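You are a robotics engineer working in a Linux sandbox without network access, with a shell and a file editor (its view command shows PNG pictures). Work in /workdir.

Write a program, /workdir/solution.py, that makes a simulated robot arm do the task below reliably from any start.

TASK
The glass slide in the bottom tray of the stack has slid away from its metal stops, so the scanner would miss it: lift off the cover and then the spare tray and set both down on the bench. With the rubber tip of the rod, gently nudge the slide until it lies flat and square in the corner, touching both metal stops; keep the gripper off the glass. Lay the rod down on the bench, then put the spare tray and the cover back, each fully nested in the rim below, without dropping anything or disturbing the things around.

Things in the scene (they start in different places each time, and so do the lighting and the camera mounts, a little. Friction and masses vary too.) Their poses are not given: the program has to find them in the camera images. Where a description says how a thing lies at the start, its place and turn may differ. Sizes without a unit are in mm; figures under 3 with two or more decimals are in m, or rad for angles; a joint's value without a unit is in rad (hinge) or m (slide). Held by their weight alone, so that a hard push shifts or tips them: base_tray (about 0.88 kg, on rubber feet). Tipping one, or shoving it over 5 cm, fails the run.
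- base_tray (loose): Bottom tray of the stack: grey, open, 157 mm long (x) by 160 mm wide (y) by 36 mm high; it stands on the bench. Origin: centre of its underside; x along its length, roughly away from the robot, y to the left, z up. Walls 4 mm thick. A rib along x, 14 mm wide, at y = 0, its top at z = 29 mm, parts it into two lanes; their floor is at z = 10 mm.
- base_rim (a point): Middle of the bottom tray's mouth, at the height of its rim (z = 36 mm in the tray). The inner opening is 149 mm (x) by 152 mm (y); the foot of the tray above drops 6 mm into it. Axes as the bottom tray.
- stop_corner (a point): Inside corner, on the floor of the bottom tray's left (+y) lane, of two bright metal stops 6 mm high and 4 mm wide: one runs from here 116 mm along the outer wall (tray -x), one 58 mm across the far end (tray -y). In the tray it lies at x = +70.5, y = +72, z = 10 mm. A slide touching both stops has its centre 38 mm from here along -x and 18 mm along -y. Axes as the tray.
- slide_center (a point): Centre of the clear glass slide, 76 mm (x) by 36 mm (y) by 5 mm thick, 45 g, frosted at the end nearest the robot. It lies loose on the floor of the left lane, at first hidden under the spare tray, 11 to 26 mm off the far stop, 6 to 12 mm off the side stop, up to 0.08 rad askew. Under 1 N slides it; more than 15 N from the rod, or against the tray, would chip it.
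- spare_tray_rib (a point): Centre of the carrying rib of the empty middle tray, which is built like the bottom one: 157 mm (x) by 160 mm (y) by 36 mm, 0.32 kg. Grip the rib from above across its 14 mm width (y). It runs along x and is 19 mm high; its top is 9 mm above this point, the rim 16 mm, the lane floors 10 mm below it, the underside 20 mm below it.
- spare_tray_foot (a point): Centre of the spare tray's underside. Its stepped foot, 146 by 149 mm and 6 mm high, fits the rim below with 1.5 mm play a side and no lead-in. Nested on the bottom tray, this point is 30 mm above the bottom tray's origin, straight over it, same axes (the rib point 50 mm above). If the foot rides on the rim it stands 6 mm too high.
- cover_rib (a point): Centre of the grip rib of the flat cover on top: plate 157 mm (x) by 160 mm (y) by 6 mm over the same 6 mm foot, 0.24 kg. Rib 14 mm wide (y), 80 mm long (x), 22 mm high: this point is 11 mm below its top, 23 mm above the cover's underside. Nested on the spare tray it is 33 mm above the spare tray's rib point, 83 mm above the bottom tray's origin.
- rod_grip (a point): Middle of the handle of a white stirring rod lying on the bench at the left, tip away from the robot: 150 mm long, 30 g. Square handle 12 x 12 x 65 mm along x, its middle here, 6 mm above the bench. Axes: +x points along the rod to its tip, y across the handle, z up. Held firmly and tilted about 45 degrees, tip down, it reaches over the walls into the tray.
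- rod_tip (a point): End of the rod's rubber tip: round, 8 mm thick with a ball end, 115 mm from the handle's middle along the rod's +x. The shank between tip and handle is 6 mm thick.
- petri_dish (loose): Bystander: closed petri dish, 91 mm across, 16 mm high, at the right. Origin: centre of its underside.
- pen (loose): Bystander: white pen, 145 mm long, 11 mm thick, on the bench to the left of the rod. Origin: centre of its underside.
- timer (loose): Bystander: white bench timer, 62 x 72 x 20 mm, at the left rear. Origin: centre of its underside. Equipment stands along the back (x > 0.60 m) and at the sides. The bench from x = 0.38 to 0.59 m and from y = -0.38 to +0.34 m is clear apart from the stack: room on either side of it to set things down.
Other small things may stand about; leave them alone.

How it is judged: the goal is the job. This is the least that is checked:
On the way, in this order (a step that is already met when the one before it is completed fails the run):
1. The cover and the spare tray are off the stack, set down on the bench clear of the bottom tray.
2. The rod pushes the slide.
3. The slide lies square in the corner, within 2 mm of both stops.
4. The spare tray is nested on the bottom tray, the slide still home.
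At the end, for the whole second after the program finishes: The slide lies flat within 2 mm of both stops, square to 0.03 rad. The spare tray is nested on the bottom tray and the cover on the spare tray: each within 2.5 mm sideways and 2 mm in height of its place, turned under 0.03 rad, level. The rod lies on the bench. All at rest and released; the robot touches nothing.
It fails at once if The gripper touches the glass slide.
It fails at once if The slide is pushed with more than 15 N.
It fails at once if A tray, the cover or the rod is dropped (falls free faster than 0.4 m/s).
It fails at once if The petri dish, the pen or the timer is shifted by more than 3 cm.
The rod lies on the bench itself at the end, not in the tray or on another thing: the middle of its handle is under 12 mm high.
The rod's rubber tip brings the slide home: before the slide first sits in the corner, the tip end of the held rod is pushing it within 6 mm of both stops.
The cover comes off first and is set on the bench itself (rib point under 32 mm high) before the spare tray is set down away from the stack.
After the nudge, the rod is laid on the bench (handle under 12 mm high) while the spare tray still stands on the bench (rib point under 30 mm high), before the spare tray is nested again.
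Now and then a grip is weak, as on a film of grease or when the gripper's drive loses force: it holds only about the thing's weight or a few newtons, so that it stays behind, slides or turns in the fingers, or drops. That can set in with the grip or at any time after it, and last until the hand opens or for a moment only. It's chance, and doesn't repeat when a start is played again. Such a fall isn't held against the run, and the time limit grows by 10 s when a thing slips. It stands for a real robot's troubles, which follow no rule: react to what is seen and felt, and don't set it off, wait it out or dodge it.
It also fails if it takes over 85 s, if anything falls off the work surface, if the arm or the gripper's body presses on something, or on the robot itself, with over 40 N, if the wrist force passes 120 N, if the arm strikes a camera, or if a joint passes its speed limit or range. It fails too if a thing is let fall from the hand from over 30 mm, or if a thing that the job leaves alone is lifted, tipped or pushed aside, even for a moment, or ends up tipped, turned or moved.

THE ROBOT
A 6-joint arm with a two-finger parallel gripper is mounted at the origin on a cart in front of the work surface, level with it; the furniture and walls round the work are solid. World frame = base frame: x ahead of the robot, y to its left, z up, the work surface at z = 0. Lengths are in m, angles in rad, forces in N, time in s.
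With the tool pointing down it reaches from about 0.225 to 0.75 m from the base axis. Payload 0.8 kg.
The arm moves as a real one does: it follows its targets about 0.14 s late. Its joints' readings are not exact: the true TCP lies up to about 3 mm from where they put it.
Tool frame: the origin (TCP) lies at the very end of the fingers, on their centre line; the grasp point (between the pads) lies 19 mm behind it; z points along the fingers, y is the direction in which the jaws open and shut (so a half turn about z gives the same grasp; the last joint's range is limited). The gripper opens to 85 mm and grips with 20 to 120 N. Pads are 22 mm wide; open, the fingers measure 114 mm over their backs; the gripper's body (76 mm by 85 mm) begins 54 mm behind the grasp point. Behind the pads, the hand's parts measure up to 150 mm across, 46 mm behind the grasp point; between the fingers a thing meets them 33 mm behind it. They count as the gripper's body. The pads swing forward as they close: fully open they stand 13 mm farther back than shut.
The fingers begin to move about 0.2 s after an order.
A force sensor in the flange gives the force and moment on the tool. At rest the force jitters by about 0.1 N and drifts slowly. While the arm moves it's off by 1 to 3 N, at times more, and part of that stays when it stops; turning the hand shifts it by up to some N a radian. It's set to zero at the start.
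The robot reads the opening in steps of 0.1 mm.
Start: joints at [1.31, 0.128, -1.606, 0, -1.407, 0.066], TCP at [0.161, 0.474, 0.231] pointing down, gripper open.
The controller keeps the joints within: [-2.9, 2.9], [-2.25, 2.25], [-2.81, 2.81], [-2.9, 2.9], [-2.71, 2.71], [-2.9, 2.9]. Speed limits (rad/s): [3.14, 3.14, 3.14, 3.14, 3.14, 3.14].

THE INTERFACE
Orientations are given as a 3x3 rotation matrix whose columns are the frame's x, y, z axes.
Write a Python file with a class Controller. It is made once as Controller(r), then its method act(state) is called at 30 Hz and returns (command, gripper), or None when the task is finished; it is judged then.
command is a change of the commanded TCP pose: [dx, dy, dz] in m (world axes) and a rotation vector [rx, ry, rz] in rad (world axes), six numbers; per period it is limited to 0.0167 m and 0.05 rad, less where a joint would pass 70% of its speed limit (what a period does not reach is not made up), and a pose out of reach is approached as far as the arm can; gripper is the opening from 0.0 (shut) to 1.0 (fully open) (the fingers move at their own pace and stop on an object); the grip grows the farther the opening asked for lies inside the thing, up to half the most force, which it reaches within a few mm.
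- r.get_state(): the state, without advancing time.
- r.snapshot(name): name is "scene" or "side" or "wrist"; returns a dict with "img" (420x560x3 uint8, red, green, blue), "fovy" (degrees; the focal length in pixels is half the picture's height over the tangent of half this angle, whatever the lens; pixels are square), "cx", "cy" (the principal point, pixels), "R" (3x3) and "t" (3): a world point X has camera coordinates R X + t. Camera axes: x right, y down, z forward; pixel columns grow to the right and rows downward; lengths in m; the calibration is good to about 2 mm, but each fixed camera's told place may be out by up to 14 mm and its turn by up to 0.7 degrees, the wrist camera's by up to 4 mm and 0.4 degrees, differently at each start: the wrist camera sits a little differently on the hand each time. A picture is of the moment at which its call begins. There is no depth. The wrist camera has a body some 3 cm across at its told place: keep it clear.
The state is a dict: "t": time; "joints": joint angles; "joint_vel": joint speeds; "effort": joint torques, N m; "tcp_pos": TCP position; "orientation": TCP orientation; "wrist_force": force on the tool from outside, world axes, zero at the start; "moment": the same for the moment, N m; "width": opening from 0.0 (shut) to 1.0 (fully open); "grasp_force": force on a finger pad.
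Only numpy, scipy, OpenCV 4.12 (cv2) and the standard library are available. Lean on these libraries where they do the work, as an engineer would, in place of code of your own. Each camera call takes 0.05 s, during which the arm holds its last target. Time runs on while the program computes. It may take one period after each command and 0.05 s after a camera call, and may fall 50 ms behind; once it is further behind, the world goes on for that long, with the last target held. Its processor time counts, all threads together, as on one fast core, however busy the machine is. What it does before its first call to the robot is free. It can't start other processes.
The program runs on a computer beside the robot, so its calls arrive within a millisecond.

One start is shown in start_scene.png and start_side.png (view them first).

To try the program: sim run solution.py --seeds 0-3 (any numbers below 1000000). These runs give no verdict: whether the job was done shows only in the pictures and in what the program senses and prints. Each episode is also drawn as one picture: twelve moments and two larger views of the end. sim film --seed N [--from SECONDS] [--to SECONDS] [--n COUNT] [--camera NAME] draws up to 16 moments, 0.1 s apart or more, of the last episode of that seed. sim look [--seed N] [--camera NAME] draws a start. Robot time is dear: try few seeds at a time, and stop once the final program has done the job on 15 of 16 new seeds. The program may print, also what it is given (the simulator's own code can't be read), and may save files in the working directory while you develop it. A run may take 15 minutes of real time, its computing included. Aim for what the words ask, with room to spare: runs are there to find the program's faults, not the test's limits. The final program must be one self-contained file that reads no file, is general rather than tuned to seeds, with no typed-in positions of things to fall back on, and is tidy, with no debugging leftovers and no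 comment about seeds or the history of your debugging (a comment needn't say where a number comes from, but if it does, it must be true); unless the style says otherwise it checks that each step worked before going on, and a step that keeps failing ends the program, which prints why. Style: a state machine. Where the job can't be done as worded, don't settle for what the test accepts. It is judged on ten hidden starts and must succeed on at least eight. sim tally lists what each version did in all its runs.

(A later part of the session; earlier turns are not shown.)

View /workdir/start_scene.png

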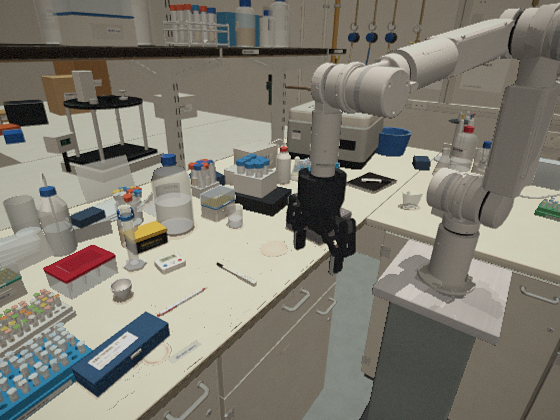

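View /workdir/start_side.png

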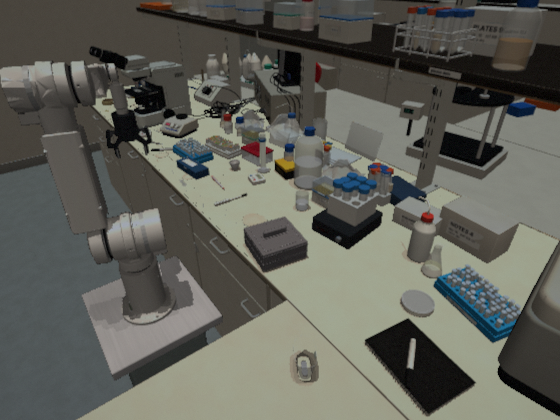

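```bash
cd /workdir && cat -n solution.py | sed -n 1,620p
```

```bash
cd /workdir && cat -n solution.py | sed -n 620,1250p
```

```text
     1	"""Open a stack of trays, nudge the glass slide into its corner with a rod, close the stack.
     2	
     3	Every pose comes from fitting edge models to pictures of the wrist camera; contacts are felt
     4	with the wrist sensor.  The controller is a state machine: a state is a generator that yields
     5	one arm command per period and returns the next state.  Poses are 4x4 matrices, lengths in m.
     6	"""
     7	from collections import Counter, deque, namedtuple
     8	from dataclasses import dataclass
     9	from enum import Enum, auto
    10	
    11	import cv2
    12	import numpy as np
    13	from numpy.linalg import inv, norm
    14	from scipy.optimize import least_squares
    15	from scipy.spatial.transform import Rotation
    16	
    17	RATE = 30.0
    18	MAX_PUSHES = 7
    19	MAX_SETBACKS = 5                    # per thing, before the program gives up
    20	
    21	# Trays and cover; their frames lie at the centre of the underside.
    22	HALF_X, HALF_Y = 0.0785, 0.080
    23	MOUTH_X, MOUTH_Y = 0.0745, 0.076
    24	RIM_Z, FLOOR_Z, RIB_Z, RIB_HALF = 0.036, 0.010, 0.029, 0.007
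    25	COVER_Z, FOOT = 0.012, 0.006
    26	NEST_RISE = RIM_Z - FOOT
    27	PARKING_GAP = 0.045                 # between things on the bench, where there is room for it
    28	CARRY_GAP = 0.016                   # between a carried foot and the rim it passes over
    29	MAT_X, MAT_Y = 0.068, (0.013, 0.0696)       # the black mats on the lane floors
    30	ROUNDING = 0.0026                   # the rims are rounded: their outline lies this far below the top
    31	BEAD = 0.0004                       # a tray's rim stands this proud of its walls
    32	SLIDE_X, SLIDE_Y, SLIDE_Z = 0.038, 0.018, 0.005
    33	SLIDE_HOME = np.array([0.0705 - SLIDE_X, 0.072 - SLIDE_Y])
    34	SLIDE_RANGE = 0.026                 # the farthest that it starts from the far stop
    35	HOME_GAP = 0.001                    # the slide is pushed until no gap to a stop is wider
    36	
    37	# Rod; its frame lies in the middle of the handle.
    38	HANDLE_R, SHANK_R, BALL_R = 0.006, 0.003, 0.004
    39	BUTT_X, SHANK_X, SLEEVE_X, BALL_X = -0.035, 0.030, 0.0895, 0.111
    40	ROD_ENDS = [(BUTT_X, 0, 0), (BALL_X, 0, 0)]
    41	ROD_GRIP_X = 0.015                  # near the centre of mass
    42	ROD_GRIP_TILT = np.radians(30)      # keeps the tip in the picture and the hand off the equipment
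    43	ROD_PUSH_TILT = np.radians(45)
    44	ROD_SLIP = 1.6                      # pixels; a collar that has moved more means a slip
    45	MAX_LEAN = np.radians(48)           # of the hand, with the fingertips on the bench
    46	
    47	# Hand and bench.
    48	STROKE, PAD_HALF = 0.085, 0.011
    49	RIB_OPENING, ROD_OPENING = 0.036, 0.024
    50	FIRM_GRIP, EMPTY_WIDTH = 45.0, 0.005
    51	PUSH_FORCE = 1.2                    # at the tip; more means that the slide has met a stop
    52	TIP_LEVER, FOOT_LEVER = 0.26, 0.21  # from the wrist sensor down to the rod's tip, a tray's foot
    53	CLEAR_X, CLEAR_Y = (0.38, 0.59), (-0.38, 0.34)
    54	BENCH_X = sum(CLEAR_X) / 2
    55	LEFT_Y = CLEAR_Y[1] + 0.08          # the bench left of the clear area is viewed from here
    56	TRAVEL_Z, ROD_TRAVEL_Z, SURVEY_Z = 0.105, 0.06, 0.24
    57	AHEAD, LEFT, UP = np.eye(3)
    58	
    59	
    60	# ------------------------------------------------------------------------------- geometry
    61	
    62	def frame(x=0.0, y=0.0, z=0.0, roll=0.0, pitch=0.0, yaw=0.0):
    63	    """A pose, or an array of poses if arrays are given."""
    64	    values = np.stack(np.broadcast_arrays(x, y, z, roll, pitch, yaw), -1).astype(float)
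    65	    rows = values.reshape(-1, 6)
    66	    poses = np.tile(np.eye(4), (len(rows), 1, 1))
    67	    poses[:, :3, :3] = Rotation.from_euler("xyz", rows[:, 3:]).as_matrix()
    68	    poses[:, :3, 3] = rows[:, :3]
    69	    return poses.reshape(values.shape[:-1] + (4, 4))
    70	
    71	
    72	def grid(**axes):
    73	    """The poses for all combinations of the given coordinates."""
    74	    mesh = np.meshgrid(*axes.values())
    75	    return frame(**{name: m.ravel() for name, m in zip(axes, mesh)})
    76	
    77	
    78	def combine(first, second):
    79	    return (first[:, None] @ second).reshape(-1, 4, 4)
    80	
    81	
    82	def span(half, step):
    83	    count = round(half / step)
    84	    return np.arange(-count, count + 1) * step
    85	
    86	
    87	def apply(pose, points):
    88	    return np.asarray(points) @ pose[:3, :3].T + pose[:3, 3]
    89	
    90	
    91	def heading(pose):
    92	    return np.arctan2(pose[1, 0], pose[0, 0])
    93	
    94	
    95	def tilt(pose):
    96	    return np.arccos(np.clip(pose[2, 2], -1, 1))
    97	
    98	
    99	def raised(pose, height):
   100	    return frame(z=height) @ pose
   101	
   102	
   103	def level(pose, z):
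   104	    return frame(pose[0, 3], pose[1, 3], z, yaw=heading(pose))
   105	
   106	
   107	def turn_between(a, b):
   108	    return Rotation.from_matrix(b[:3, :3] @ a[:3, :3].T).as_rotvec()
   109	
   110	
   111	def near(a, b, distance, angle):
   112	    return norm(a[:3, 3] - b[:3, 3]) < distance and norm(turn_between(a, b)) < angle
   113	
   114	
   115	def unit(vectors):
   116	    return vectors / norm(vectors, axis=-1, keepdims=True)
   117	
   118	
   119	DOWN = frame(roll=np.pi)            # fingers down, jaws along y, camera on the +x side
   120	
   121	
   122	# ---------------------------------------------------------------------------- edge models
   123	# A model maps the eye's position in a thing's frame to the edges seen from there.  A cue weighs
   124	# the step from an edge's inner to its outer side: (bluer inside, brighter inside, darker inside,
   125	# the most that brightness may count).  The bench is yellower than the things, also in shadow.
   126	# An edge that is not `sure` may fail to show.  The two sides of a thin part are twins, and only
   127	# their middle is used: `twin` is +1 if the next edge is the other side, -1 if the previous one.
   128	
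   129	Edge = namedtuple("Edge", "start end outward cue sure twin", defaults=[True, 0])
   130	Samples = namedtuple("Samples", "points along outward cue sure edge twin")
   131	GREY = (10.0, 2.0, 2.0, 0.6)
   132	WHITE = (16.0, 3.0, 0.0, 0.7)
   133	BRIGHT = (0.0, 1.6, 0.0, 9.0)
   134	DARK = (0.0, 0.0, 1.6, 9.0)
   135	FAINT = 0.35                        # an edge weaker than this is not trusted
   136	
   137	
   138	def box_edges(eye, xs, ys, top, bottom, cue):
   139	    """The rear, far, right and left outline of a box; a wall facing the eye ends at its bottom."""
   140	    edges = []
   141	    for x, sign in zip(xs, (-1, 1)):
   142	        z = bottom if sign * (eye[0] - x) > 0 else top
   143	        edges.append(Edge((x, ys[0], z), (x, ys[1], z), (sign, 0, 0), cue))
   144	    for y, sign in zip(ys, (-1, 1)):
   145	        z = bottom if sign * (eye[1] - y) > 0 else top
   146	        edges.append(Edge((xs[0], y, z), (xs[1], y, z), (0, sign, 0), cue))
   147	    return edges
   148	
   149	
   150	def cover_model(eye):
   151	    return box_edges(eye, (-HALF_X, HALF_X), (-HALF_Y, HALF_Y), COVER_Z - ROUNDING, FOOT, GREY)
   152	
   153	
   154	def stack_model(eye):
   155	    """The closed stack, in the cover's frame."""
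   156	    box = (-HALF_X, HALF_X), (-HALF_Y, HALF_Y), COVER_Z - ROUNDING
   157	    return box_edges(eye, *box, FOOT - 2 * NEST_RISE, GREY)
   158	
   159	
   160	def tray_model(eye):
   161	    """The outline and those edges of the mats that no wall, rib, stop or slide hides."""
   162	    def in_sight(edge):
   163	        point = np.add(edge.start, edge.end) / 2 + 0.001 * np.array(edge.outward)
   164	        ray = (eye - point) / (eye[2] - FLOOR_Z)
   165	        at_rim, at_rib = point + ray * (RIM_Z - FLOOR_Z), point + ray * (RIB_Z - FLOOR_Z)
   166	        return (abs(at_rim[0]) < MOUTH_X and abs(at_rim[1]) < MOUTH_Y
   167	                and at_rib[1] * np.sign(point[1]) > RIB_HALF)
   168	
   169	    right = box_edges(eye, (-MAT_X, MAT_X), (-MAT_Y[1], -MAT_Y[0]), FLOOR_Z, FLOOR_Z, DARK)
   170	    left = box_edges(eye, (-MAT_X, MAT_X), MAT_Y, FLOOR_Z, FLOOR_Z, DARK)
   171	    x, y = HALF_X + BEAD, HALF_Y + BEAD
   172	    outline = box_edges(eye, (-x, x), (-y, y), RIM_Z - ROUNDING, FOOT, GREY)
   173	    return outline + list(filter(in_sight, right + left[::2]))
   174	
   175	
   176	def slide_model(eye):
   177	    """The rear and right edge, which face the black mat wherever the slide lies."""
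   178	    return box_edges(eye, (-SLIDE_X, SLIDE_X), (-SLIDE_Y, SLIDE_Y), SLIDE_Z, SLIDE_Z, BRIGHT)[::2]
   179	
   180	
   181	def collar_model(eye):
   182	    """The step from the rod's white shank to its black tip, which shows on any background."""
   183	    facing = unit(eye * (0, 1, 1))
   184	    collar, across = AHEAD * SLEEVE_X + facing * SHANK_R, np.cross(facing, AHEAD) * SHANK_R / 2
   185	    return [Edge(collar - across, collar + across, AHEAD, BRIGHT)]
   186	
   187	
   188	def rod_model(eye):
   189	    side = np.cross(unit(eye * (0, 1, 1)), AHEAD)
   190	    edges = collar_model(eye)
   191	    for first, last, radius, cue in ((BUTT_X, SHANK_X, HANDLE_R * abs(side).sum(), WHITE),
   192	                                     (SHANK_X, SLEEVE_X, SHANK_R, WHITE),
   193	                                     (SLEEVE_X, BALL_X, BALL_R, DARK)):
   194	        for sign in (1, -1):
   195	            aside = sign * side * radius
   196	            edges.append(Edge(AHEAD * first + aside, AHEAD * last + aside, sign * side, cue,
   197	                              sure=cue is WHITE, twin=sign))
   198	    return edges
   199	
   200	
   201	def rod_rough_model(eye):
   202	    """The rod's white parts with the handle's ends, which tell it from ribs, rims and the pen."""
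   203	    ends = [Edge((BUTT_X + 0.001, -0.004, 0), (BUTT_X + 0.001, 0.004, 0), -AHEAD, WHITE)]
   204	    for sign in (-1, 1):
   205	        y, outward = sign * (SHANK_R + HANDLE_R) / 2, unit(AHEAD + 0.2 * sign * LEFT)
   206	        ends.append(Edge((SHANK_X - 0.002, y, 0), (SHANK_X + 0.002, y, 0), outward, WHITE))
   207	    return [edge for edge in rod_model(eye) if edge.sure] + ends
   208	
   209	
   210	def sample_edges(edges, spacing):
   211	    rows = []
   212	    for index, (start, end, outward, cue, sure, twin) in enumerate(edges):
   213	        line = np.subtract(end, start)
   214	        count = max(3, round(norm(line) / spacing + 0.01))
   215	        for share in np.linspace(0.08, 0.92, count):
   216	            rows.append((start + share * line, unit(line), outward, cue, sure, index,
   217	                         len(rows) + twin * count))
   218	    return Samples(*map(np.array, zip(*rows)))
   219	
   220	
   221	def edge_strength(inner, outer, cue):
   222	    """How well the layers to either side of an edge fit its cue; 1 is a clear edge."""
   223	    bluer, brighter, darker, cap = cue
   224	    brightness, tint = inner[..., 0] - outer[..., 0], inner[..., 1] - outer[..., 1]
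   225	    not_black = np.clip((outer[..., 2] - 38) / 18, 0, 1)            # black has no tint to go by
   226	    contrast = np.minimum(np.maximum(brightness * brighter, -brightness * darker), cap)
   227	    beyond_shadow = (brightness - 0.9) * brighter / 2               # no shadow is that deep
   228	    return np.maximum(np.maximum(tint * bluer * not_black, contrast), beyond_shadow)
   229	
   230	
   231	# --------------------------------------------------------------------------------- vision
   232	
   233	def linear_tones(knee=178.0):
   234	    """A table that undoes the camera's compression of highlights."""
   235	    value, room = np.arange(256.0), 255.0 - knee
   236	    bright = knee + room * np.arctanh(np.clip((value - knee) / room, 0, 0.98))
   237	    return np.where(value > knee, bright, value).astype(np.float32)
   238	
   239	
   240	class View:
   241	    """A wrist picture with its geometry; `layers` holds log brightness, tint and brightness."""
   242	    TONES = linear_tones()
   243	
   244	    def __init__(self, shot, eye_shift, opening):
   245	        rgb = cv2.LUT(np.ascontiguousarray(shot["img"]), self.TONES)
   246	        brightness = cv2.transform(rgb, np.full((1, 3), 1 / 3))
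   247	        tint = np.log((rgb[..., 2] + 6) / (rgb[..., 0] + 6))
   248	        self.layers = cv2.merge([np.log(brightness + 8), tint, brightness])
   249	        self.size = np.array(brightness.shape[::-1])
   250	        self.focal = self.size[1] / 2 / np.tan(np.radians(shot["fovy"]) / 2)
   251	        self.centre = np.array([shot["cx"], shot["cy"]])
   252	        self.rotation = np.array(shot["R"])
   253	        self.eye = -self.rotation.T @ np.array(shot["t"]) + eye_shift
   254	        lens = np.array([[self.focal, 0, shot["cx"]], [0, self.focal, shot["cy"]], [0, 0, 1]])
   255	        self.matrix = lens @ self.rotation @ np.c_[np.eye(3), -self.eye]
   256	        self.opening = opening
   257	        self.rod_pixels = None
   258	
   259	    def project(self, points):
   260	        scaled = points @ self.matrix[:, :3].T + self.matrix[:, 3]
   261	        return scaled[..., :2] / scaled[..., 2:]
   262	
   263	    def read(self, pixels):
   264	        return cv2.remap(self.layers, pixels.astype(np.float32), None, cv2.INTER_LINEAR,
   265	                         borderMode=cv2.BORDER_REPLICATE)
   266	
   267	    def hide_rod(self, rod):
   268	        self.rod_pixels = self.project(apply(rod, (BALL_X + 2 * BALL_R, 0, 0)))
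   269	
   270	    def shows(self, pixels):
   271	        """Whether pixels lie in the picture, clear of the hand and of a rod that it holds."""
   272	        column, row = pixels[..., 0], pixels[..., 1]
   273	        beside_hand = abs(column - self.centre[0]) - self.focal * (0.12 + 3.4 * self.opening)
   274	        clear = ((column > 3) & (column < self.size[0] - 4) & (row > 3) & (row < self.size[1] - 4)
   275	                 & (row < self.centre[1] + 0.14 * self.focal + 0.55 * np.maximum(beside_hand, 0)))
   276	        if self.rod_pixels is not None:
   277	            clear &= (abs(column - self.rod_pixels[0]) > 14) | (row < self.rod_pixels[1])
   278	        return clear
   279	
   280	    def samples(self, model, pose, spacing):
   281	        return sample_edges(model(apply(inv(pose), self.eye)), spacing)
   282	
   283	    def score(self, model, poses, gap):
   284	        """Rate many poses by the contrast `gap` to either side of each of the model's edges."""
   285	        samples = self.samples(model, poses[len(poses) // 2], 0.016)
   286	        count = len(samples.points)
   287	        probes = np.vstack([samples.points - gap * samples.outward,
   288	                            samples.points + gap * samples.outward])
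   289	        probes = np.c_[probes, np.ones(2 * count)].T.astype(np.float32)
   290	        members = np.eye(samples.edge[-1] + 1, dtype=np.float32)[samples.edge]
   291	        floor, scores = np.where(samples.sure, 0, 0.6).astype(np.float32), []
< truncated lines 292-350 >
...            trial = pose @ frame(**dict(zip(free, change)))
   351	            return np.concatenate([((view.project(apply(trial, points)) - found) * normal).sum(1)
   352	                                   for view, (points, found, normal, _) in zip(views, traces)])
   353	
   354	        scales = [0.001 if name in ("x", "y", "z") else 0.01 for name in free]
   355	        result = least_squares(lambda change: misses(change)[sharp], np.zeros(len(free)),
   356	                               loss="cauchy", f_scale=0.2 * reach, x_scale=scales, ftol=1e-3)
   357	        support = np.mean((sharp & (abs(misses(result.x)) < 1.2)) * np.minimum(strength, 1) ** 0.25)
   358	        pose = pose @ frame(**dict(zip(free, result.x)))
   359	    return Fit(pose, support)
   360	
   361	
   362	def search(views, model, poses, free, gap, tries, guess=None, rough=None, accept=None):
   363	    """The best supported fit that starts from the guess or the best rated `poses`, or None."""
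   364	    def starts():
   365	        if guess is not None:
   366	            yield guess
   367	        scores = sum(view.score(rough or model, poses, gap) for view in views)
   368	        for _ in range(tries):
   369	            start = poses[scores.argmax()]
   370	            difference = abs(poses - start)[:, :3].max(1)
   371	            scores[(difference[:, 3] < 1.5 * gap) & (difference[:, :3].max(1) < 0.05)] = -np.inf
   372	            yield start
   373	
   374	    best = Fit(None, 0.52)
   375	    for start in starts():
   376	        result = fit(views, model, start, free)
   377	        if result.support > best.support and (accept is None or accept(result.pose)):
   378	            best = result
   379	        if best.support > 0.9 and near(best.pose, start, 0.004, 0.03):
   380	            break
   381	    return best.pose
   382	
   383	
   384	def find_near(view, model, guess, free):
   385	    """Find a tray or the cover within about a centimetre of a guess."""
   386	    nearby = grid(x=span(0.012, 0.002), y=span(0.012, 0.002), z=span(0.008, 0.004),
   387	                  yaw=span(0.06, 0.03))
   388	    return search([view], model, guess @ nearby, free, gap=0.002, tries=4, guess=guess)
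   389	
   390	
   391	def is_closed_plate(view, pose):
   392	    """Tells the cover from an open tray, whose lanes are black."""
   393	    lanes = grid(x=span(0.05, 0.01), y=(-0.055, -0.04, -0.025, 0.025, 0.04, 0.055), z=COVER_Z)
   394	    brightness = view.read(view.project(apply(pose, lanes[:, :3, 3]))[None])[0, :, 2]
   395	    return np.percentile(brightness, 75) > 0.2 * np.percentile(view.layers[::4, ::4, 2], 85)
   396	
   397	
   398	def spot_plate(view, plate, base):
   399	    """Find a fallen plate: on the stack, on the bench beside it, or leaning between the two."""
   400	    x, y = base[:2, 3]
   401	    spots = grid(x=(x + BENCH_X) / 2 + span(0.02 + abs(x - BENCH_X) / 2, 0.005),
   402	                 yaw=heading(base) / 2 + span(0.3, 0.06))
   403	    leans = np.radians(np.arange(6, 46, 6))
   404	    sections = [(np.arange(-0.04, 0.095, 0.005), frame(z=plate.stack_z + FOOT / 2)),
   405	                (np.arange(0.145, abs(plate.spot[1, 3] - y) + 0.07, 0.005), frame())]
   406	    sections += [(np.arange(0.06, 0.175, 0.005),
   407	                  frame(z=MOUTH_Y * np.sin(lean), roll=-plate.side * lean))
   408	                 for lean in leans if 2 * HALF_Y * np.sin(lean) < plate.stack_z + 0.06]
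   409	    poses = np.concatenate([combine(frame(y=y + plate.side * offsets), spots) @ attitude
   410	                            for offsets, attitude in sections])
   411	    underside = grid(x=span(0.06, 0.06), y=span(0.07, 0.014))[:, :, 3].T
   412	
   413	    def has_room(candidates):
   414	        """Whether poses keep out of the bench and the stack."""
   415	        x, y, z, _ = np.moveaxis(inv(base) @ candidates @ underside, -2, 0)
   416	        over_stack = (abs(x) < MOUTH_X - FOOT) & (abs(y) < MOUTH_Y - FOOT)
   417	        return (z > np.where(over_stack, plate.stack_z - 0.012, -0.008)).all(-1)
   418	
   419	    def plausible(found):
   420	        return has_room(found) and (plate.model is tray_model or is_closed_plate(view, found))
   421	
   422	    pose = search([view], plate.model, poses[has_room(poses)], FREE, gap=0.004, tries=10,
   423	                  accept=plausible)
   424	    return level(pose, pose[2, 3]) if pose is not None and tilt(pose) < 0.05 else pose
   425	
   426	
   427	def find_slide(view, tray):
   428	    """The slide's pose in the bottom tray's frame, or None."""
   429	    lane = grid(x=np.arange(-0.010, SLIDE_HOME[0] + 0.003, 0.002),
   430	                y=np.arange(0.034, SLIDE_HOME[1] + 0.003, 0.002), z=FLOOR_Z, yaw=span(0.2, 0.04))
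   431	    slide = search([view], slide_model, tray @ lane, FLAT, gap=0.002, tries=4)
   432	    return None if slide is None else inv(tray) @ slide
   433	
   434	
   435	def slide_gaps(slide):
   436	    """The widest gap to the far stop and to the side stop."""
   437	    return SLIDE_HOME - slide[:2, 3] + abs(heading(slide)) * np.array([SLIDE_Y, SLIDE_X])
   438	
   439	
   440	def measure_rod(view, guess):
   441	    nearby = grid(x=span(0.008, 0.002), y=span(0.008, 0.001), yaw=span(0.08, 0.02))
   442	    return search([view], rod_model, guess @ nearby, FLAT, gap=0.002, tries=2)
   443	
   444	
   445	def spot_rod(view, centre, height, yaws):
   446	    """Find the rod about a point, trying the places that are narrow and whiter than beside them."""
   447	    ridges = cv2.morphologyEx(cv2.blur(view.layers, (3, 3)), cv2.MORPH_TOPHAT, np.ones((25, 25)))
   448	    ridges = cv2.erode(ridges, np.ones((3, 3)))
   449	    white = ((ridges[..., 0] > 0.25) | (ridges[..., 1] > 0.03)) & (view.layers[..., 2] > 45)
   450	    spots = grid(x=centre[0] + span(0.13, 0.0025), y=centre[1] + span(0.13, 0.0025), z=height)
   451	    pixels = view.project(spots[:, :3, 3])
   452	    seen = view.shows(pixels)
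   453	    columns, rows = pixels[seen].round().astype(int).T
   454	    spots = spots[seen][white[rows, columns]]
   455	    if len(spots) == 0:
   456	        return None
   457	
   458	    def has_black_tip(rod):
   459	        pixels = view.project(apply(rod, np.outer(SLEEVE_X + np.array([-0.005, 0.005, 0.02]), AHEAD)))
   460	        shank, *tip = view.read(pixels[None])[0, :, 0]
   461	        return view.shows(pixels).all() and shank - max(tip) > 0.5
   462	
   463	    return search([view], rod_model, combine(spots, grid(yaw=yaws)), FLAT,
   464	                  gap=0.002, tries=8, rough=rod_rough_model, accept=has_black_tip)
   465	
   466	
   467	def triangulate_rod(first, second, rod):
   468	    """Add height and pitch to a rod found in the first view, by sliding its ends along their rays."""
   469	    heights = np.meshgrid(*[np.arange(0.002, 0.062, 0.002)] * 2)
   470	    butt, collar = (first.eye + np.outer((first.eye[2] - z) / (first.eye - end)[2], end - first.eye)
   471	                    for z, end in zip(heights, apply(rod, np.outer((BUTT_X, SLEEVE_X), AHEAD))))
   472	    x, y, z = unit(collar - butt).T
   473	    poses = frame(*collar.T, pitch=-np.arcsin(z), yaw=np.arctan2(y, x)) @ frame(-SLEEVE_X)
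   474	    return search([first, second], rod_model, poses, PITCHED, gap=0.002, tries=3)
   475	
   476	
   477	def collar_offset(view, rod):
   478	    """How many pixels the rod's collar lies beyond its expected place; infinite if not seen."""
   479	    points, found, normal, strength = view.trace(collar_model, rod, 6)
   480	    offsets = ((found - view.project(apply(rod, points))) * normal).sum(1)
   481	    return np.median(offsets) if len(points) and strength.min() > FAINT else np.inf
   482	
   483	
   484	def finger_offset(view, tool):
   485	    """How far along the tool's y the open jaws' middle appears; None if they are not seen."""
   486	    def pads(eye):
   487	        half = view.opening / 2
   488	        return [Edge((-0.008, sign * half, -0.013), (0.004, sign * half, -0.013),
   489	                     (0, -sign, 0), DARK) for sign in (-1, 1)]
   490	
   491	    points, found, _, _ = view.trace(pads, tool, 16, masked=False)
   492	    shifts = (found - view.project(apply(tool, points)))[:, 0].reshape(2, -1)
   493	    if np.ptp(shifts, axis=1).max() > 3:
   494	        return None
   495	    depth = (apply(tool, points.mean(0)) - view.eye) @ view.rotation[2]
   496	    return shifts.mean() * depth / view.focal
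   497	
   498	
   499	# ------------------------------------------------------------------------------------ arm
   500	
   501	class Setback(Exception):
   502	    """A step did not work; `resume` names the state to go on with if no recovery is needed."""
   503	
   504	    def __init__(self, reason, resume=None):
   505	        super().__init__(reason)
   506	        self.resume = resume
   507	
   508	
   509	class Arm:
   510	    """Motion primitives, as generators of commands, and the senses of the hand."""
   511	
   512	    def __init__(self, robot):
   513	        self.robot = robot
   514	        self.forces = deque(maxlen=8)
   515	        self.sense(robot.get_state())
   516	        self.aim = self.pose
   517	        self.opening = STROKE
   518	        self.holding = False
   519	        self.eye_shift = np.zeros(3)        # correction of the camera's place, in tool axes
   520	
   521	    def sense(self, state):
   522	        self.time = state["t"]
   523	        self.pose = np.eye(4)
   524	        self.pose[:3, :3], self.pose[:3, 3] = state["orientation"], state["tcp_pos"]
   525	        self.force, self.moment = np.array(state["wrist_force"]), np.array(state["moment"])
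   526	        self.width, self.grip = state["width"] * STROKE, state["grasp_force"]
   527	        self.forces.append(self.force)
   528	
   529	    def look(self):
   530	        self.sense(self.robot.get_state())
   531	        return View(self.robot.snapshot("wrist"), self.pose[:3, :3] @ self.eye_shift, self.width)
   532	
   533	    def step(self, goal):
   534	        command = np.r_[goal[:3, 3] - self.aim[:3, 3], turn_between(self.aim, goal)]
   535	        self.aim = goal
   536	        yield command
   537	        if self.holding and self.width < EMPTY_WIDTH:
   538	            self.holding = False
   539	            raise Setback("it slipped out of the fingers")
   540	
   541	    def settle(self):
   542	        """Wait for rest and take the pose reached as the start of the next move."""
   543	        still = 0
   544	        for _ in range(int(RATE)):
   545	            before = self.pose
   546	            yield from self.step(self.aim)
   547	            still = still + 1 if near(before, self.pose, 0.00015, 0.001) else 0
   548	            if still == 2:
   549	                break
   550	        self.aim = self.pose
   551	
   552	    def move(self, *goals, speed=0.42, acceleration=2.5, turn_rate=1.2):
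   553	        """Pass through the goals with rounded corners and stop at the last; give way to a bump."""
   554	        start, legs, end, last_duration = self.aim, [], 0.0, 0.0
   555	        for source, goal in zip((start,) + goals, goals):
   556	            shift, turn = goal[:3, 3] - source[:3, 3], turn_between(source, goal)
   557	            duration = max(1.5 * norm(shift) / speed, np.sqrt(6 * norm(shift) / acceleration),
   558	                           1.5 * norm(turn) / turn_rate, np.sqrt(norm(turn)), 0.1)
   559	            begin = end - 0.35 * min(duration, last_duration)
   560	            legs.append((begin, duration, shift, turn))
   561	            end, last_duration = begin + duration, duration
   562	        for tick in range(1, int(end * RATE) + 2):
   563	            pose = start.copy()
   564	            for begin, duration, shift, turn in legs:
   565	                share = np.clip((tick / RATE - begin) / duration, 0, 1)
   566	                share *= share * (3 - 2 * share)
   567	                pose[:3, 3] += share * shift
   568	                pose[:3, :3] = Rotation.from_rotvec(share * turn).as_matrix() @ pose[:3, :3]
   569	            yield from self.step(pose)
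   570	            if tick > len(self.forces) and norm(self.force - self.forces[0]) > 18:
   571	                yield from self.retreat(start)
   572	                raise Setback("the hand bumped into something")
   573	        yield from self.settle()
   574	
   575	    def retreat(self, towards):
   576	        """Take back what the arm still lags, and a little more."""
   577	        goal = self.pose.copy()
   578	        goal[:3, 3] += 0.004 * unit(towards[:3, 3] - goal[:3, 3] + 1e-6 * UP)
   579	        while not near(self.aim, goal, 1e-4, 1e-3):
   580	            shift, turn = goal[:3, 3] - self.aim[:3, 3], turn_between(self.aim, goal)
   581	            share = 1 / max(1, norm(shift) / 0.014, norm(turn) / 0.04)
   582	            pose = self.aim.copy()
   583	            pose[:3, 3] += share * shift
   584	            pose[:3, :3] = Rotation.from_rotvec(share * turn).as_matrix() @ pose[:3, :3]
   585	            yield from self.step(pose)
   586	        yield from self.settle()
   587	
   588	    def travel(self, goal, height=TRAVEL_Z):
   589	        """Go to a pose by way of at least the given height."""
   590	        over = [raised(pose, height - pose[2, 3]) for pose in (self.aim, goal)]
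   591	        route = [pose for pose, end in zip(over, (self.aim, goal)) if end[2, 3] < height - 0.005]
   592	        yield from self.move(*route, goal)
   593	
   594	    def feel(self, direction, distance, speed, force, moment=np.inf):
   595	        """Creep along a direction until it resists; return the change of (force, moment) or None.
   596	
   597	        `speed` may be a function of the distance covered."""
   598	        base_force, base_moment = np.mean(list(self.forces)[-3:], 0), self.moment
   599	        covered = 0.0
   600	        while covered < distance:
   601	            stride = (speed(covered) if callable(speed) else speed) / RATE
   602	            covered += stride
   603	            yield from self.step(frame(*direction * stride) @ self.aim)
   604	            change = self.force - base_force, self.moment - base_moment
   605	            if -change[0] @ direction > force or norm(change[1]) > moment:
   606	                lag = (self.pose[:3, 3] - self.aim[:3, 3]) @ direction
   607	                yield from self.step(frame(*direction * lag) @ self.aim)
   608	                return change
   609	        return None
   610	
   611	    def grasp(self):
   612	        """Shut the fingers and make sure that they hold something firmly."""
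   613	        self.opening = 0.0
   614	        firm = 0
   615	        for _ in range(int(0.9 * RATE)):
   616	            yield from self.step(self.aim)
   617	            firm = firm + 1 if self.grip > FIRM_GRIP and self.width > EMPTY_WIDTH else 0
   618	            if firm == 3:
   619	                self.holding = True
   620	                return
```

```text
   620	                return
   621	        raise Setback("the grip is weak" if self.width > EMPTY_WIDTH else "the fingers missed it")
   622	
   623	    def release(self, opening):
   624	        self.holding, self.opening = False, opening
   625	        for _ in range(int(RATE)):
   626	            if self.width > opening - 0.005:
   627	                break
   628	            yield from self.step(self.aim)
   629	
   630	
   631	# ---------------------------------------------------------------------------------- task
   632	
   633	class Place(Enum):
   634	    STACK = auto()                  # nested in the rim below
   635	    BENCH = auto()                  # flat on the bench, clear of the stack
   636	    ASTRAY = auto()                 # anywhere else
   637	
   638	
   639	@dataclass(eq=False)
   640	class Plate:
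   641	    """The cover or the spare tray."""
   642	    name: str
   643	    model: callable
   644	    top: float                      # height of its rim or plate
   645	    grip_z: float                   # height of the fingertips when they hold its rib
   646	    stack_z: float                  # height of its underside when nested
   647	    spot: np.ndarray = None         # where it is parked on the bench
   648	    side: int = 0                   # +1 if that is left of the stack, -1 if right
   649	    pose: np.ndarray = None
   650	    place: Place = Place.STACK
   651	
   652	
   653	def parking_plan(base):
   654	    """The y at which to park the cover and the spare tray: on both sides of the stack or, if that
   655	    leaves less of a gap, both on its roomier side with the cover outermost."""
   656	    y, turn = base[1, 3], abs(heading(base))
   657	    touching = HALF_Y + HALF_Y * np.cos(turn) + HALF_X * np.sin(turn)
   658	    room = {+1: CLEAR_Y[1] - HALF_Y - 0.005 - y - touching,
   659	            -1: y - touching - CLEAR_Y[0] - HALF_Y - 0.005}
   660	    side = max(room, key=room.get)
   661	    gap = min((room[side] - 2 * HALF_Y) / 2, PARKING_GAP)
   662	    if room[-side] >= gap:
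   663	        return [y + sign * (touching + min(room[sign], PARKING_GAP)) for sign in (+1, -1)]
   664	    inner = y + side * (touching + gap)
   665	    return [inner + side * (2 * HALF_Y + gap), inner]
   666	
   667	
   668	class State(Enum):
   669	    SURVEY = auto()
   670	    CHOOSE = auto()
   671	    MEASURE_SEAT = auto()
   672	    GRIP_PLATE = auto()
   673	    CARRY_PLATE = auto()
   674	    SET_PLATE_DOWN = auto()
   675	    PUT_PLATE_BACK = auto()
   676	    CHECK_PLATE = auto()
   677	    SEARCH_PLATE = auto()
   678	    FIND_ROD = auto()
   679	    GRIP_ROD = auto()
   680	    INSPECT_SLIDE = auto()
   681	    PUSH_SLIDE = auto()
   682	    LAY_ROD = auto()
   683	    CHECK_ROD = auto()
   684	    SEARCH_ROD = auto()
   685	    RECOVER = auto()
   686	    DONE = auto()
   687	    FAILED = auto()
   688	
   689	
   690	class Push(Enum):
   691	    """The value is the rod's heading in the tray.  Beside the slide it has to lie along the lane;
   692	    behind it, it lies across the tray, since its handle would hang out over the bench's edge."""
   693	    TO_SIDE_STOP = 0.0
   694	    TO_FAR_STOP = np.radians(80)
   695	
   696	
   697	class Controller:
   698	    def __init__(self, r):
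   699	        self.arm = Arm(r)
   700	        self.cover = Plate("cover", cover_model, COVER_Z, COVER_Z + 0.0045, 2 * NEST_RISE)
   701	        self.spare = Plate("spare tray", tray_model, RIM_Z, FLOOR_Z + 0.0045, NEST_RISE)
   702	        self.plate = None           # the plate being moved; None during work with the rod
   703	        self.destination = None     # its Place
   704	        self.target = None          # the pose at which it is to be set down
   705	        self.held = None            # pose of the held thing in the tool frame
   706	        self.base = None            # pose of the bottom tray
   707	        self.slide = None           # pose of the slide in the bottom tray
   708	        self.slide_home = False
   709	        self.push = Push.TO_FAR_STOP
   710	        self.pushes = 0
   711	        self.rod_turned = False     # for the other push, since the last one
   712	        self.rod = None
   713	        self.rod_rest = None        # where the rod was found
   714	        self.rod_on_bench = True
   715	        self.tip_doubt = 0.0        # how far out the held rod's tip may be in height
   716	        self.collar = 0.0           # the collar's offset in the picture when the rod was gripped
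   717	        self.setbacks = Counter()
   718	        self.state = State.SURVEY
   719	        self.commands = self.run()
   720	
   721	    def act(self, state):
   722	        self.arm.sense(state)
   723	        command = next(self.commands, None)
   724	        return None if command is None else (command, self.arm.opening / STROKE)
   725	
   726	    def run(self):
   727	        while self.state not in (State.DONE, State.FAILED):
   728	            try:
   729	                self.state = yield from getattr(self, self.state.name.lower())()
   730	            except Setback as setback:
   731	                self.state = self.note(setback)
   732	        if self.state is State.DONE:
   733	            self.say("done")
   734	
   735	    def say(self, message):
   736	        print(f"{self.arm.time:.1f} s: {message}")
   737	
   738	    def note(self, setback):
   739	        thing = "stack" if self.base is None else self.plate.name if self.plate else "rod"
   740	        self.setbacks[thing] += 1
   741	        self.say(f"{self.state.name}, {thing}: {setback}")
   742	        if self.setbacks[thing] > MAX_SETBACKS:
   743	            self.say(f"giving up: the work on the {thing} keeps failing")
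   744	            return State.FAILED
   745	        return setback.resume or State.RECOVER
   746	
   747	    # Planning
   748	
   749	    def survey(self):
   750	        """Find the stack, and correct the camera's place by the fingers and the stack's height."""
   751	        arm, cover = self.arm, self.cover
   752	        offset = finger_offset(arm.look(), arm.pose)
   753	        if offset is not None:
   754	            arm.eye_shift[1] -= offset
   755	        height = SURVEY_Z + 0.02 * (1 + self.setbacks["stack"])
   756	        yield from arm.move(frame(BENCH_X - 0.025, 0, height) @ DOWN)
   757	        guesses = grid(x=BENCH_X + span(0.09, 0.005), y=span(0.18, 0.005), z=cover.stack_z,
   758	                       yaw=span(0.48, 0.06))
   759	        pose = search([arm.look()], stack_model, guesses, LEVEL, gap=0.004, tries=4,
   760	                      accept=lambda found: abs(found[2, 3] - cover.stack_z) < 0.015)
   761	        if pose is None:
   762	            raise Setback("it is not to be seen")
   763	        arm.opening = RIB_OPENING
   764	        _, pose = yield from self.measure("cover", cover_model, level(pose, cover.stack_z), COVER_Z)
   765	        arm.eye_shift[2] += pose[2, 3] - cover.stack_z
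   766	        self.base = level(pose, 0)
   767	        for plate, y in zip((cover, self.spare), parking_plan(self.base)):
   768	            plate.pose, plate.spot = level(pose, plate.stack_z), frame(BENCH_X, y)
   769	            plate.side = np.sign(y - pose[1, 3])
   770	        return State.CHOOSE
   771	
   772	    def choose(self):
   773	        """Pick the next piece of work from where the things now are."""
   774	        yield from ()
   775	        if not self.slide_home:
   776	            for plate in (self.cover, self.spare):
   777	                if plate.place is not Place.BENCH:
   778	                    return self.park(plate)
   779	        if not self.slide_home or not self.rod_on_bench:
   780	            self.plate = None
   781	            return State.FIND_ROD if self.rod is None else State.GRIP_ROD
   782	        for plate in (self.spare, self.cover):
   783	            if plate.place is Place.ASTRAY:
   784	                return self.park(plate)
   785	            if plate.place is Place.BENCH:
   786	                if self.plate is plate and self.destination is Place.STACK and self.target is not None:
   787	                    return State.GRIP_PLATE
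   788	                self.plate, self.destination, self.target = plate, Place.STACK, None
   789	                return State.MEASURE_SEAT
   790	        return State.DONE
   791	
   792	    def park(self, plate):
   793	        self.plate, self.destination, self.target = plate, Place.BENCH, plate.spot
   794	        return State.GRIP_PLATE
   795	
   796	    def recover(self):
   797	        """Put back what is still held, or else open the hand and look for the thing again."""
   798	        if self.base is None:
   799	            return State.SURVEY
   800	        if self.arm.holding and self.plate is None:
   801	            self.refind_held_rod()
   802	            return State.LAY_ROD
   803	        if self.arm.holding:
   804	            return State.PUT_PLATE_BACK
   805	        yield from self.let_go()
   806	        if self.plate is None:
   807	            return State.FIND_ROD if self.rod is None else State.SEARCH_ROD
   808	        return State.SEARCH_PLATE
   809	
   810	    def let_go(self):
   811	        """Open the hand and note where its load was last."""
   812	        if self.held is not None:
   813	            pose, self.held = self.arm.pose @ self.held, None
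   814	            if self.plate:
   815	                self.plate.pose = pose
   816	            else:
   817	                self.rod = pose
   818	        yield from self.arm.release(RIB_OPENING if self.plate else ROD_OPENING)
   819	
   820	    # Cover and spare tray
   821	
   822	    def measure(self, name, model, guess, top, direct=False):
   823	        """Measure a tray or the cover from close above, as it would be seen in the hand."""
   824	        goal = guess @ frame(-0.007, 0, top + 0.05) @ DOWN
   825	        if not near(self.arm.pose, goal, 0.01, 0.05):
   826	            yield from (self.arm.move if direct else self.arm.travel)(goal)
   827	        view = self.arm.look()
   828	        pose = find_near(view, model, guess, PITCHED)
   829	        if pose is None:
   830	            raise Setback(f"the {name} is not where it was expected")
   831	        return view, pose
   832	
   833	    def measure_seat(self):
   834	        """Measure the rim that is to take the plate; in the bottom tray, check the slide too."""
   835	        if self.plate is self.cover:
   836	            _, seat = yield from self.measure("spare tray", tray_model, self.spare.pose, RIM_Z)
   837	            self.update_plate(self.spare, seat)
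   838	            if self.spare.place is not Place.STACK:
   839	                raise Setback("the spare tray is no longer nested", State.CHOOSE)
   840	        else:
   841	            view, seat = yield from self.measure("bottom tray", tray_model, self.base, RIM_Z)
   842	            self.base = level(seat, 0)
   843	            self.slide = slide = find_slide(view, seat)
   844	            if slide is None:
   845	                raise Setback("the slide is not to be seen")
   846	            far_gap, side_gap = slide_gaps(slide)
   847	            self.say(f"the slide lies {far_gap * 1e3:.1f} mm off the far stop, "
   848	                     f"{side_gap * 1e3:.1f} mm off the side stop")
   849	            if max(far_gap, side_gap) > 1.6 * HOME_GAP:
   850	                self.slide_home = False
   851	                raise Setback("the slide below is not in its corner", State.CHOOSE)
   852	        self.target = seat @ frame(z=NEST_RISE)
   853	        return State.GRIP_PLATE
   854	
   855	    def grip_plate(self):
   856	        """Measure the plate and grip the middle of its rib."""
   857	        arm, plate = self.arm, self.plate
   858	        arm.opening = RIB_OPENING
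   859	        _, pose = yield from self.measure(plate.name, plate.model, plate.pose, plate.top)
   860	        rest_z = {Place.STACK: plate.stack_z, Place.BENCH: 0.0}.get(plate.place)
   861	        plate.pose = pose if rest_z is None else level(pose, rest_z)
   862	        grasp = frame(z=plate.grip_z) @ DOWN
   863	        yield from arm.move(plate.pose @ grasp, speed=0.15, acceleration=1)
   864	        yield from arm.grasp()
   865	        self.held = inv(grasp)
   866	        return State.CARRY_PLATE
   867	
   868	    def see_held_plate(self):
   869	        """The plate's pose in the hand as it now appears."""
   870	        arm = self.arm
   871	        view, guess, rib = arm.look(), arm.pose @ self.held, frame(z=self.plate.grip_z + 0.008)
   872	        slips = grid(x=span(0.008, 0.002), z=np.arange(-0.016, 0.007, 0.002), pitch=span(0.5, 0.04))
   873	        pose = search([view], self.plate.model, guess @ rib @ slips @ inv(rib), PITCHED,
   874	                      gap=0.002, tries=5, guess=guess)
   875	        if pose is None:
   876	            raise Setback("it is not to be seen in the hand")
   877	        return inv(arm.pose) @ pose
   878	
   879	    def carry_plate(self):
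   880	        """Lift the plate just clear of the stack, see that it holds, and bring it over its target."""
   881	        arm, plate = self.arm, self.plate
   882	        high_side = plate.pose[2, 3] + HALF_Y * np.sin(tilt(plate.pose))
   883	        height = max(plate.stack_z + FOOT, high_side) + CARRY_GAP
   884	        route = [raised(arm.aim, height - plate.pose[2, 3])]
   885	        if tilt(plate.pose) > 0.01:
   886	            route.append(level(plate.pose, height) @ inv(self.held))
   887	        yield from arm.move(*route, acceleration=1)
   888	        gripped, self.held = self.held, self.see_held_plate()
   889	        if not near(gripped, self.held, 0.006, 0.05) or arm.grip < FIRM_GRIP:
   890	            raise Setback("it is sliding in the fingers")
   891	        over = raised(self.target, height - self.target[2, 3])
   892	        low = raised(self.target, CARRY_GAP + 0.002)
   893	        yield from arm.move(over @ inv(self.held), low @ inv(self.held), speed=0.32, acceleration=1.5)
   894	        return State.SET_PLATE_DOWN
   895	
   896	    def set_plate_down(self):
   897	        """Lower the plate by feel; if its foot rides on the rim, shift it away from that side."""
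   898	        arm, target = self.arm, self.target
   899	        # A rim below can pass for the plate's far edge, so only sinking or tipping counts as a slip.
   900	        seen = self.see_held_plate()
   901	        if abs((seen - self.held)[2, 3]) > 0.0012 or norm(turn_between(seen, self.held)) > 0.012:
   902	            self.held = seen
   903	        nesting = self.destination is Place.STACK
   904	        clearance = FOOT + 0.003 if nesting else 0.005
   905	        for _ in range(6):
   906	            yield from arm.move(raised(target, clearance) @ inv(self.held), acceleration=1)
   907	            contact = yield from arm.feel(-UP, clearance + 0.008, 0.014, 3.0)
   908	            if contact is None:
   909	                raise Setback("nothing was felt beneath it")
< truncated lines 291-304 >
...lf.plate
   924	        support, now = plate.spot if plate.place is Place.ASTRAY else plate.pose, arm.aim @ self.held
   925	        route = [raised(support, FOOT + 0.006)]
   926	        if norm((now - support)[:2, 3]) > 0.02:
   927	            height = max(now[2, 3], plate.stack_z + FOOT + CARRY_GAP)
   928	            route = [raised(now, height - now[2, 3]), level(support, height)] + route
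   929	            self.target = None if self.destination is Place.STACK else self.target
   930	        yield from arm.move(*[pose @ inv(self.held) for pose in route], speed=0.25, acceleration=1.2)
   931	        if (yield from arm.feel(-UP, FOOT + 0.02, 0.018, 3.0)) is None:
   932	            raise Setback("nothing was felt beneath it")
   933	        yield from self.let_go()
   934	        return State.CHECK_PLATE
   935	
   936	    def check_plate(self):
   937	        """Rise from the plate and see how it lies."""
   938	        plate = self.plate
   939	        guess = level(plate.pose, plate.pose[2, 3])
   940	        _, pose = yield from self.measure(plate.name, plate.model, guess, plate.top, direct=True)
   941	        self.update_plate(plate, pose)
   942	        if plate.place is not self.destination:
   943	            raise Setback("it is not yet where it belongs", State.CHOOSE)
   944	        if plate.place is Place.STACK:
   945	            x, y, z = (inv(self.target) @ pose)[:3, 3] * 1e3
   946	            self.say(f"the {plate.name} is nested, {np.hypot(x, y):.1f} mm aside, {z:+.1f} mm in height")
   947	        return State.CHOOSE
   948	
   949	    def update_plate(self, plate, pose):
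   950	        """Tell a plate's Place from its measured pose."""
   951	        seat = self.base if plate is self.spare else self.spare.pose
   952	        flat = tilt(pose) < 0.025
   953	        beyond_spot = plate.side * (pose - plate.spot)[1, 3]
   954	        if flat and abs(pose[2, 3] - plate.stack_z) < 0.0022 and near(
   955	                level(pose, 0), level(seat, 0), 0.004, 0.03):
   956	            plate.pose, plate.place = level(pose, plate.stack_z), Place.STACK
   957	        elif flat and abs(pose[2, 3]) < 0.005 and beyond_spot > -0.006 and abs(heading(pose)) < 0.08:
   958	            plate.pose, plate.place = level(pose, 0), Place.BENCH
   959	        else:
   960	            plate.pose, plate.place = pose, Place.ASTRAY
   961	
   962	    def search_plate(self):
   963	        """Look for a plate that got away, along the way between the stack and its spot."""
   964	        arm, plate = self.arm, self.plate
   965	        height = SURVEY_Z + 0.015 * self.setbacks[plate.name]
   966	        (x, start), end = self.base[:2, 3], plate.spot[1, 3]
   967	        stations = start + (end - start) * np.array([0.5] if abs(end - start) < 0.25 else [0.25, 0.75])
   968	        for y in sorted(stations, key=lambda station: abs(station - plate.pose[1, 3])):
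   969	            yield from arm.travel(frame((x + BENCH_X) / 2 - 0.025, y, height) @ DOWN, 0.13)
   970	            pose = spot_plate(arm.look(), plate, self.base)
   971	            if pose is not None:
   972	                _, pose = yield from self.measure(plate.name, plate.model, pose, plate.top, direct=True)
   973	                self.update_plate(plate, pose)
   974	                return State.CHOOSE
   975	        raise Setback("it is not to be found")
   976	
   977	    # Rod and slide
   978	
   979	    def find_rod(self):
   980	        """Look for the rod on the bench at the left."""
   981	        arm = self.arm
   982	        arm.opening = ROD_OPENING
   983	        height = SURVEY_Z + 0.03 * self.setbacks["rod"]
   984	        yield from arm.travel(frame(BENCH_X - 0.045, LEFT_Y, height, pitch=-0.2) @ DOWN)
   985	        rod = spot_rod(arm.look(), (BENCH_X, LEFT_Y), HANDLE_R, span(1.2, 0.04))
   986	        if rod is None:
   987	            raise Setback("it is not to be seen")
   988	        self.rod = self.rod_rest = rod
   989	        return State.GRIP_ROD
   990	
   991	    def rod_grasp(self, rod):
   992	        """The tool pose whose pads' lowest corner is level with the handle's underside."""
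   993	        rise = np.arcsin(rod[2, 0])
   994	        lean = np.clip(ROD_GRIP_TILT - rise, 0.2, ROD_GRIP_TILT)
   995	        z = PAD_HALF * np.sin(lean) - HANDLE_R
   996	        upright = frame(*rod[:3, 3], pitch=-rise, yaw=heading(rod))
   997	        return upright @ frame(ROD_GRIP_X, 0, z, pitch=-lean) @ DOWN
   998	
   999	    def grip_rod(self):
  1000	        """Feel down to what the rod lies on, grip its handle, and measure it in the hand."""
  1001	        arm = self.arm
  1002	        arm.opening = ROD_OPENING
  1003	        yield from arm.travel(raised(self.rod_grasp(self.rod), 0.045))
  1004	        rod = measure_rod(arm.look(), self.rod)
  1005	        if rod is None:
  1006	            raise Setback("it is not where it was expected")
  1007	        self.rod, grasp = rod, self.rod_grasp(rod)
  1008	        if self.near_glass(grasp):
  1009	            raise Setback("its handle lies too near the glass to be gripped")
  1010	        self.tip_doubt = 0.005 if self.rod_on_bench else 0.012
  1011	        gap, speed = (0.005, 0.014) if self.rod_on_bench else (0.025, 0.022)
  1012	        yield from arm.move(raised(grasp, gap), speed=0.15, acceleration=1)
  1013	        if (yield from arm.feel(-UP, gap + 0.005, speed, 3.0)):
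  1014	            yield from arm.move(raised(arm.aim, 0.0008))
  1015	        yield from arm.grasp()
  1016	        self.held, self.rod_on_bench = inv(arm.pose) @ rod, False
  1017	        view = arm.look()
  1018	        seen = measure_rod(view, rod)
  1019	        if seen is None:
  1020	            raise Setback("it is not to be seen in the hand")
  1021	        self.held, self.collar = inv(arm.pose) @ seen, collar_offset(view, seen)
  1022	        yield from arm.move(raised(arm.aim, 0.06))
  1023	        self.watch_rod(arm.look())
  1024	        return State.LAY_ROD if self.slide_home else State.INSPECT_SLIDE
  1025	
  1026	    def near_glass(self, tool):
  1027	        x, y, z = (inv(self.base) @ tool)[:3, 3]
  1028	        rear = -MOUTH_X if self.slide is None else self.slide[0, 3] - SLIDE_X - 0.025
  1029	        in_lane = rear < x < MOUTH_X and -RIB_HALF < y < MOUTH_Y
  1030	        return in_lane and z < FLOOR_Z + SLIDE_Z + 0.018
  1031	
  1032	    def watch_rod(self, view):
  1033	        """Make sure that the rod still sits in the fingers as it was gripped."""
  1034	        shift = collar_offset(view, self.arm.pose @ self.held) - self.collar
  1035	        if not abs(shift) < ROD_SLIP or self.arm.grip < FIRM_GRIP:
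  1036	            raise Setback("it has moved in the fingers")
  1037	
  1038	    def tool_for_ball(self, ball):
  1039	        """The tool pose that puts the tip's ball at a point of the bottom tray for this push."""
  1040	        rod = self.base @ frame(*ball, pitch=ROD_PUSH_TILT, yaw=self.push.value) @ frame(-BALL_X)
  1041	        return rod @ inv(self.held)
  1042	
  1043	    def stroke(self):
  1044	        """Where in the tray the ball starts this push, its direction, and its way to the stop."""
  1045	        slide, gap = self.slide, 0.004
  1046	        far_gap, side_gap = SLIDE_HOME - slide[:2, 3]
  1047	        if self.push is Push.TO_SIDE_STOP:      # a little forward, to keep it at the far stop
  1048	            edge = apply(slide, (0, -SLIDE_Y, 0))
  1049	            gap = min(gap, (edge[1] - RIB_HALF) / 2 - BALL_R)
  1050	            direction = unit(LEFT + 0.25 * AHEAD)
  1051	            return edge + (0, -BALL_R - gap, BALL_R), direction, (gap + side_gap) / direction[1]
  1052	        if side_gap < 0.002:                    # off centre, to keep it at the side stop
  1053	            y, direction = -0.006, unit(AHEAD + 0.06 * LEFT)
  1054	        else:                                   # through its centre, so that it does not turn
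  1055	            y, direction = SLIDE_X * np.tan(heading(slide)), AHEAD
  1056	        return apply(slide, (-SLIDE_X, y, 0)) + (-BALL_R - gap, 0, BALL_R), direction, gap + far_gap
  1057	
  1058	    def inspect_slide(self):
  1059	        """Hover with the rod as it is to push, measure the slide, and choose the next push."""
  1060	        arm = self.arm
  1061	        if self.push is Push.TO_SIDE_STOP:
  1062	            x, y = SLIDE_HOME[0] - 0.005, 0.004
  1063	        else:
  1064	            centre = SLIDE_HOME[0] - SLIDE_RANGE if self.slide is None else self.slide[0, 3]
  1065	            x, y = centre - SLIDE_X - 0.014, SLIDE_HOME[1]      # the rod must not hide its rear edge
  1066	        yield from self.carry_rod(self.tool_for_ball((x, y, ROD_TRAVEL_Z)))
  1067	        view = arm.look()
  1068	        self.watch_rod(view)
  1069	        view.hide_rod(arm.pose @ self.held)
  1070	        tray = find_near(view, tray_model, self.base, LEVEL)
  1071	        slide = None if tray is None else find_slide(view, tray)
  1072	        if slide is None:
  1073	            raise Setback("the slide is not to be seen")
  1074	        self.base, self.slide = level(tray, 0), slide
  1075	        far_gap, side_gap = slide_gaps(slide)
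  1076	        if max(far_gap, side_gap) < HOME_GAP:
  1077	            self.slide_home = True
  1078	            return State.LAY_ROD
  1079	        nearly_at_far_stop = SLIDE_HOME[0] - slide[0, 3] < 0.003
  1080	        needed = Push.TO_SIDE_STOP if side_gap >= HOME_GAP and nearly_at_far_stop else Push.TO_FAR_STOP
  1081	        if needed is not self.push and not self.rod_turned:
  1082	            self.push, self.rod_turned = needed, True
  1083	            return State.INSPECT_SLIDE
  1084	        return State.PUSH_SLIDE
  1085	
  1086	    def carry_rod(self, goal):
  1087	        """Lift the held rod enough to pass over the trays and the cover, and go to a tool pose."""
  1088	        arm = self.arm
  1089	        rise = ROD_TRAVEL_Z - apply(arm.aim @ self.held, ROD_ENDS)[:, 2].min()
  1090	        yield from arm.move(*[raised(arm.aim, rise)] if rise > 0.005 else [], goal)
  1091	
  1092	    def push_slide(self):
  1093	        """Feel for the lane's floor beside the slide, then push until the stop is felt."""
  1094	        arm = self.arm
  1095	        self.pushes, self.rod_turned = self.pushes + 1, False
  1096	        if self.pushes > MAX_PUSHES:
  1097	            raise Setback("the slide does not stay in its corner")
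  1098	        start, direction, distance = self.stroke()
  1099	        yield from arm.move(self.tool_for_ball(start + (RIM_Z - FLOOR_Z + 0.008) * UP),
  1100	                            self.tool_for_ball(start + self.tip_doubt * UP),
  1101	                            speed=0.15, acceleration=1.2)
  1102	        if not (yield from arm.feel(-UP, 2 * self.tip_doubt + 0.004, 0.012, 1.5, moment=0.07)):
  1103	            raise Setback("the lane's floor was not felt")
  1104	        yield from arm.move(raised(arm.aim, 0.0009))
  1105	        forward = self.base[:3, :3] @ direction
  1106	        yield from arm.feel(forward, distance + 0.005,
  1107	                            lambda covered: 0.02 if covered < distance - 0.002 else 0.007,
  1108	                            3.0, moment=PUSH_FORCE * TIP_LEVER)
  1109	        yield from arm.feel(-forward, 0.002, 0.015, np.inf)
  1110	        self.push = Push.TO_SIDE_STOP
  1111	        return State.INSPECT_SLIDE
  1112	
  1113	    def refind_held_rod(self):
  1114	        """Measure the rod anew if it has turned or slid between the pads."""
  1115	        view, rod = self.arm.look(), self.arm.pose @ self.held
  1116	        if abs(collar_offset(view, rod) - self.collar) < ROD_SLIP:
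  1117	            return
  1118	        slips = grid(x=span(0.014, 0.001), pitch=np.arange(-0.5, 1.3, 0.02))
  1119	        rod = search([view], rod_model, rod @ frame(ROD_GRIP_X) @ slips @ frame(-ROD_GRIP_X), FLAT,
  1120	                     gap=0.0015, tries=2, rough=rod_rough_model)
  1121	        if rod is not None:
  1122	            self.held = inv(self.arm.pose) @ rod
  1123	
  1124	    def lay_rod(self):
  1125	        """Lay the rod where it was found; one that hangs tip down is swung level on its tip."""
  1126	        arm = self.arm
  1127	        droop = max(0.0, np.arctan2(self.held[2, 0], self.held[0, 0]) - MAX_LEAN)
  1128	        rest = self.rod_rest @ frame(BALL_X, pitch=droop) @ frame(-BALL_X) @ inv(self.held)
  1129	        rest = raised(rest, max(0.0, -apply(rest, np.outer((-PAD_HALF, PAD_HALF), AHEAD))[:, 2].min()))
  1130	        yield from self.carry_rod(raised(rest, ROD_TRAVEL_Z))
  1131	        yield from arm.move(raised(rest, 0.006), speed=0.15, acceleration=1)
  1132	        if droop > 0:
  1133	            self.held = self.held @ frame(ROD_GRIP_X, pitch=-droop) @ frame(-ROD_GRIP_X)
  1134	            yield from arm.move(raised(self.rod_rest, 0.005) @ inv(self.held), speed=0.08)
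  1135	        if not (yield from arm.feel(-UP, 0.02, 0.014, 3.0)):
  1136	            raise Setback("the bench was not felt")
  1137	        yield from self.let_go()
  1138	        self.rod = level(self.rod, HANDLE_R)
  1139	        return State.CHECK_ROD
  1140	
  1141	    def check_rod(self):
  1142	        """Rise from the rod and see that it stays on the bench."""
  1143	        yield from self.arm.move(raised(self.arm.aim, 0.08))
  1144	        rod = measure_rod(self.arm.look(), self.rod)
  1145	        if rod is None:
  1146	            raise Setback("it does not lie where it was put")
  1147	        self.rod, self.rod_on_bench = rod, True
  1148	        return State.CHOOSE
  1149	
  1150	    def search_rod(self):
  1151	        """Find a rod that got away, from two sides, since it may lie on a tray or lean on one."""
  1152	        arm = self.arm
  1153	        x, y, _ = apply(self.rod, ROD_GRIP_X * AHEAD)
  1154	        height = SURVEY_Z + 0.02 * (self.setbacks["rod"] - 2)
  1155	        yield from arm.travel(frame(x - 0.055, y, height, pitch=-0.2) @ DOWN, 0.13)
  1156	        first = arm.look()
  1157	        rod = spot_rod(first, (x, y), RIM_Z / 2, heading(self.rod) + span(np.pi, 0.05))
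  1158	        if rod is None:
  1159	            raise Setback("it is not to be found")
  1160	        across = rod[:3, 1] * np.copysign(0.075, rod[:3, 1] @ (rod[:3, 3] - first.eye - AHEAD * 0.05))
  1161	        yield from arm.move(frame(*across) @ arm.aim)
  1162	        rod = triangulate_rod(first, arm.look(), rod)
  1163	        if rod is None:
  1164	            raise Setback("its height is not to be made out")
  1165	        ends = apply(rod, ROD_ENDS)
  1166	        beyond_trays = ends[:, 1].min() > max(self.base[1, 3], self.cover.pose[1, 3]) + HALF_Y + 0.015
  1167	        self.rod_on_bench = beyond_trays and ends[:, 2].max() < HANDLE_R + 0.012
  1168	        flat = self.rod_on_bench or ends[:, 2].max() < HANDLE_R + 0.005
  1169	        self.rod = level(rod, HANDLE_R) if flat else rod
  1170	        return State.CHOOSE
```

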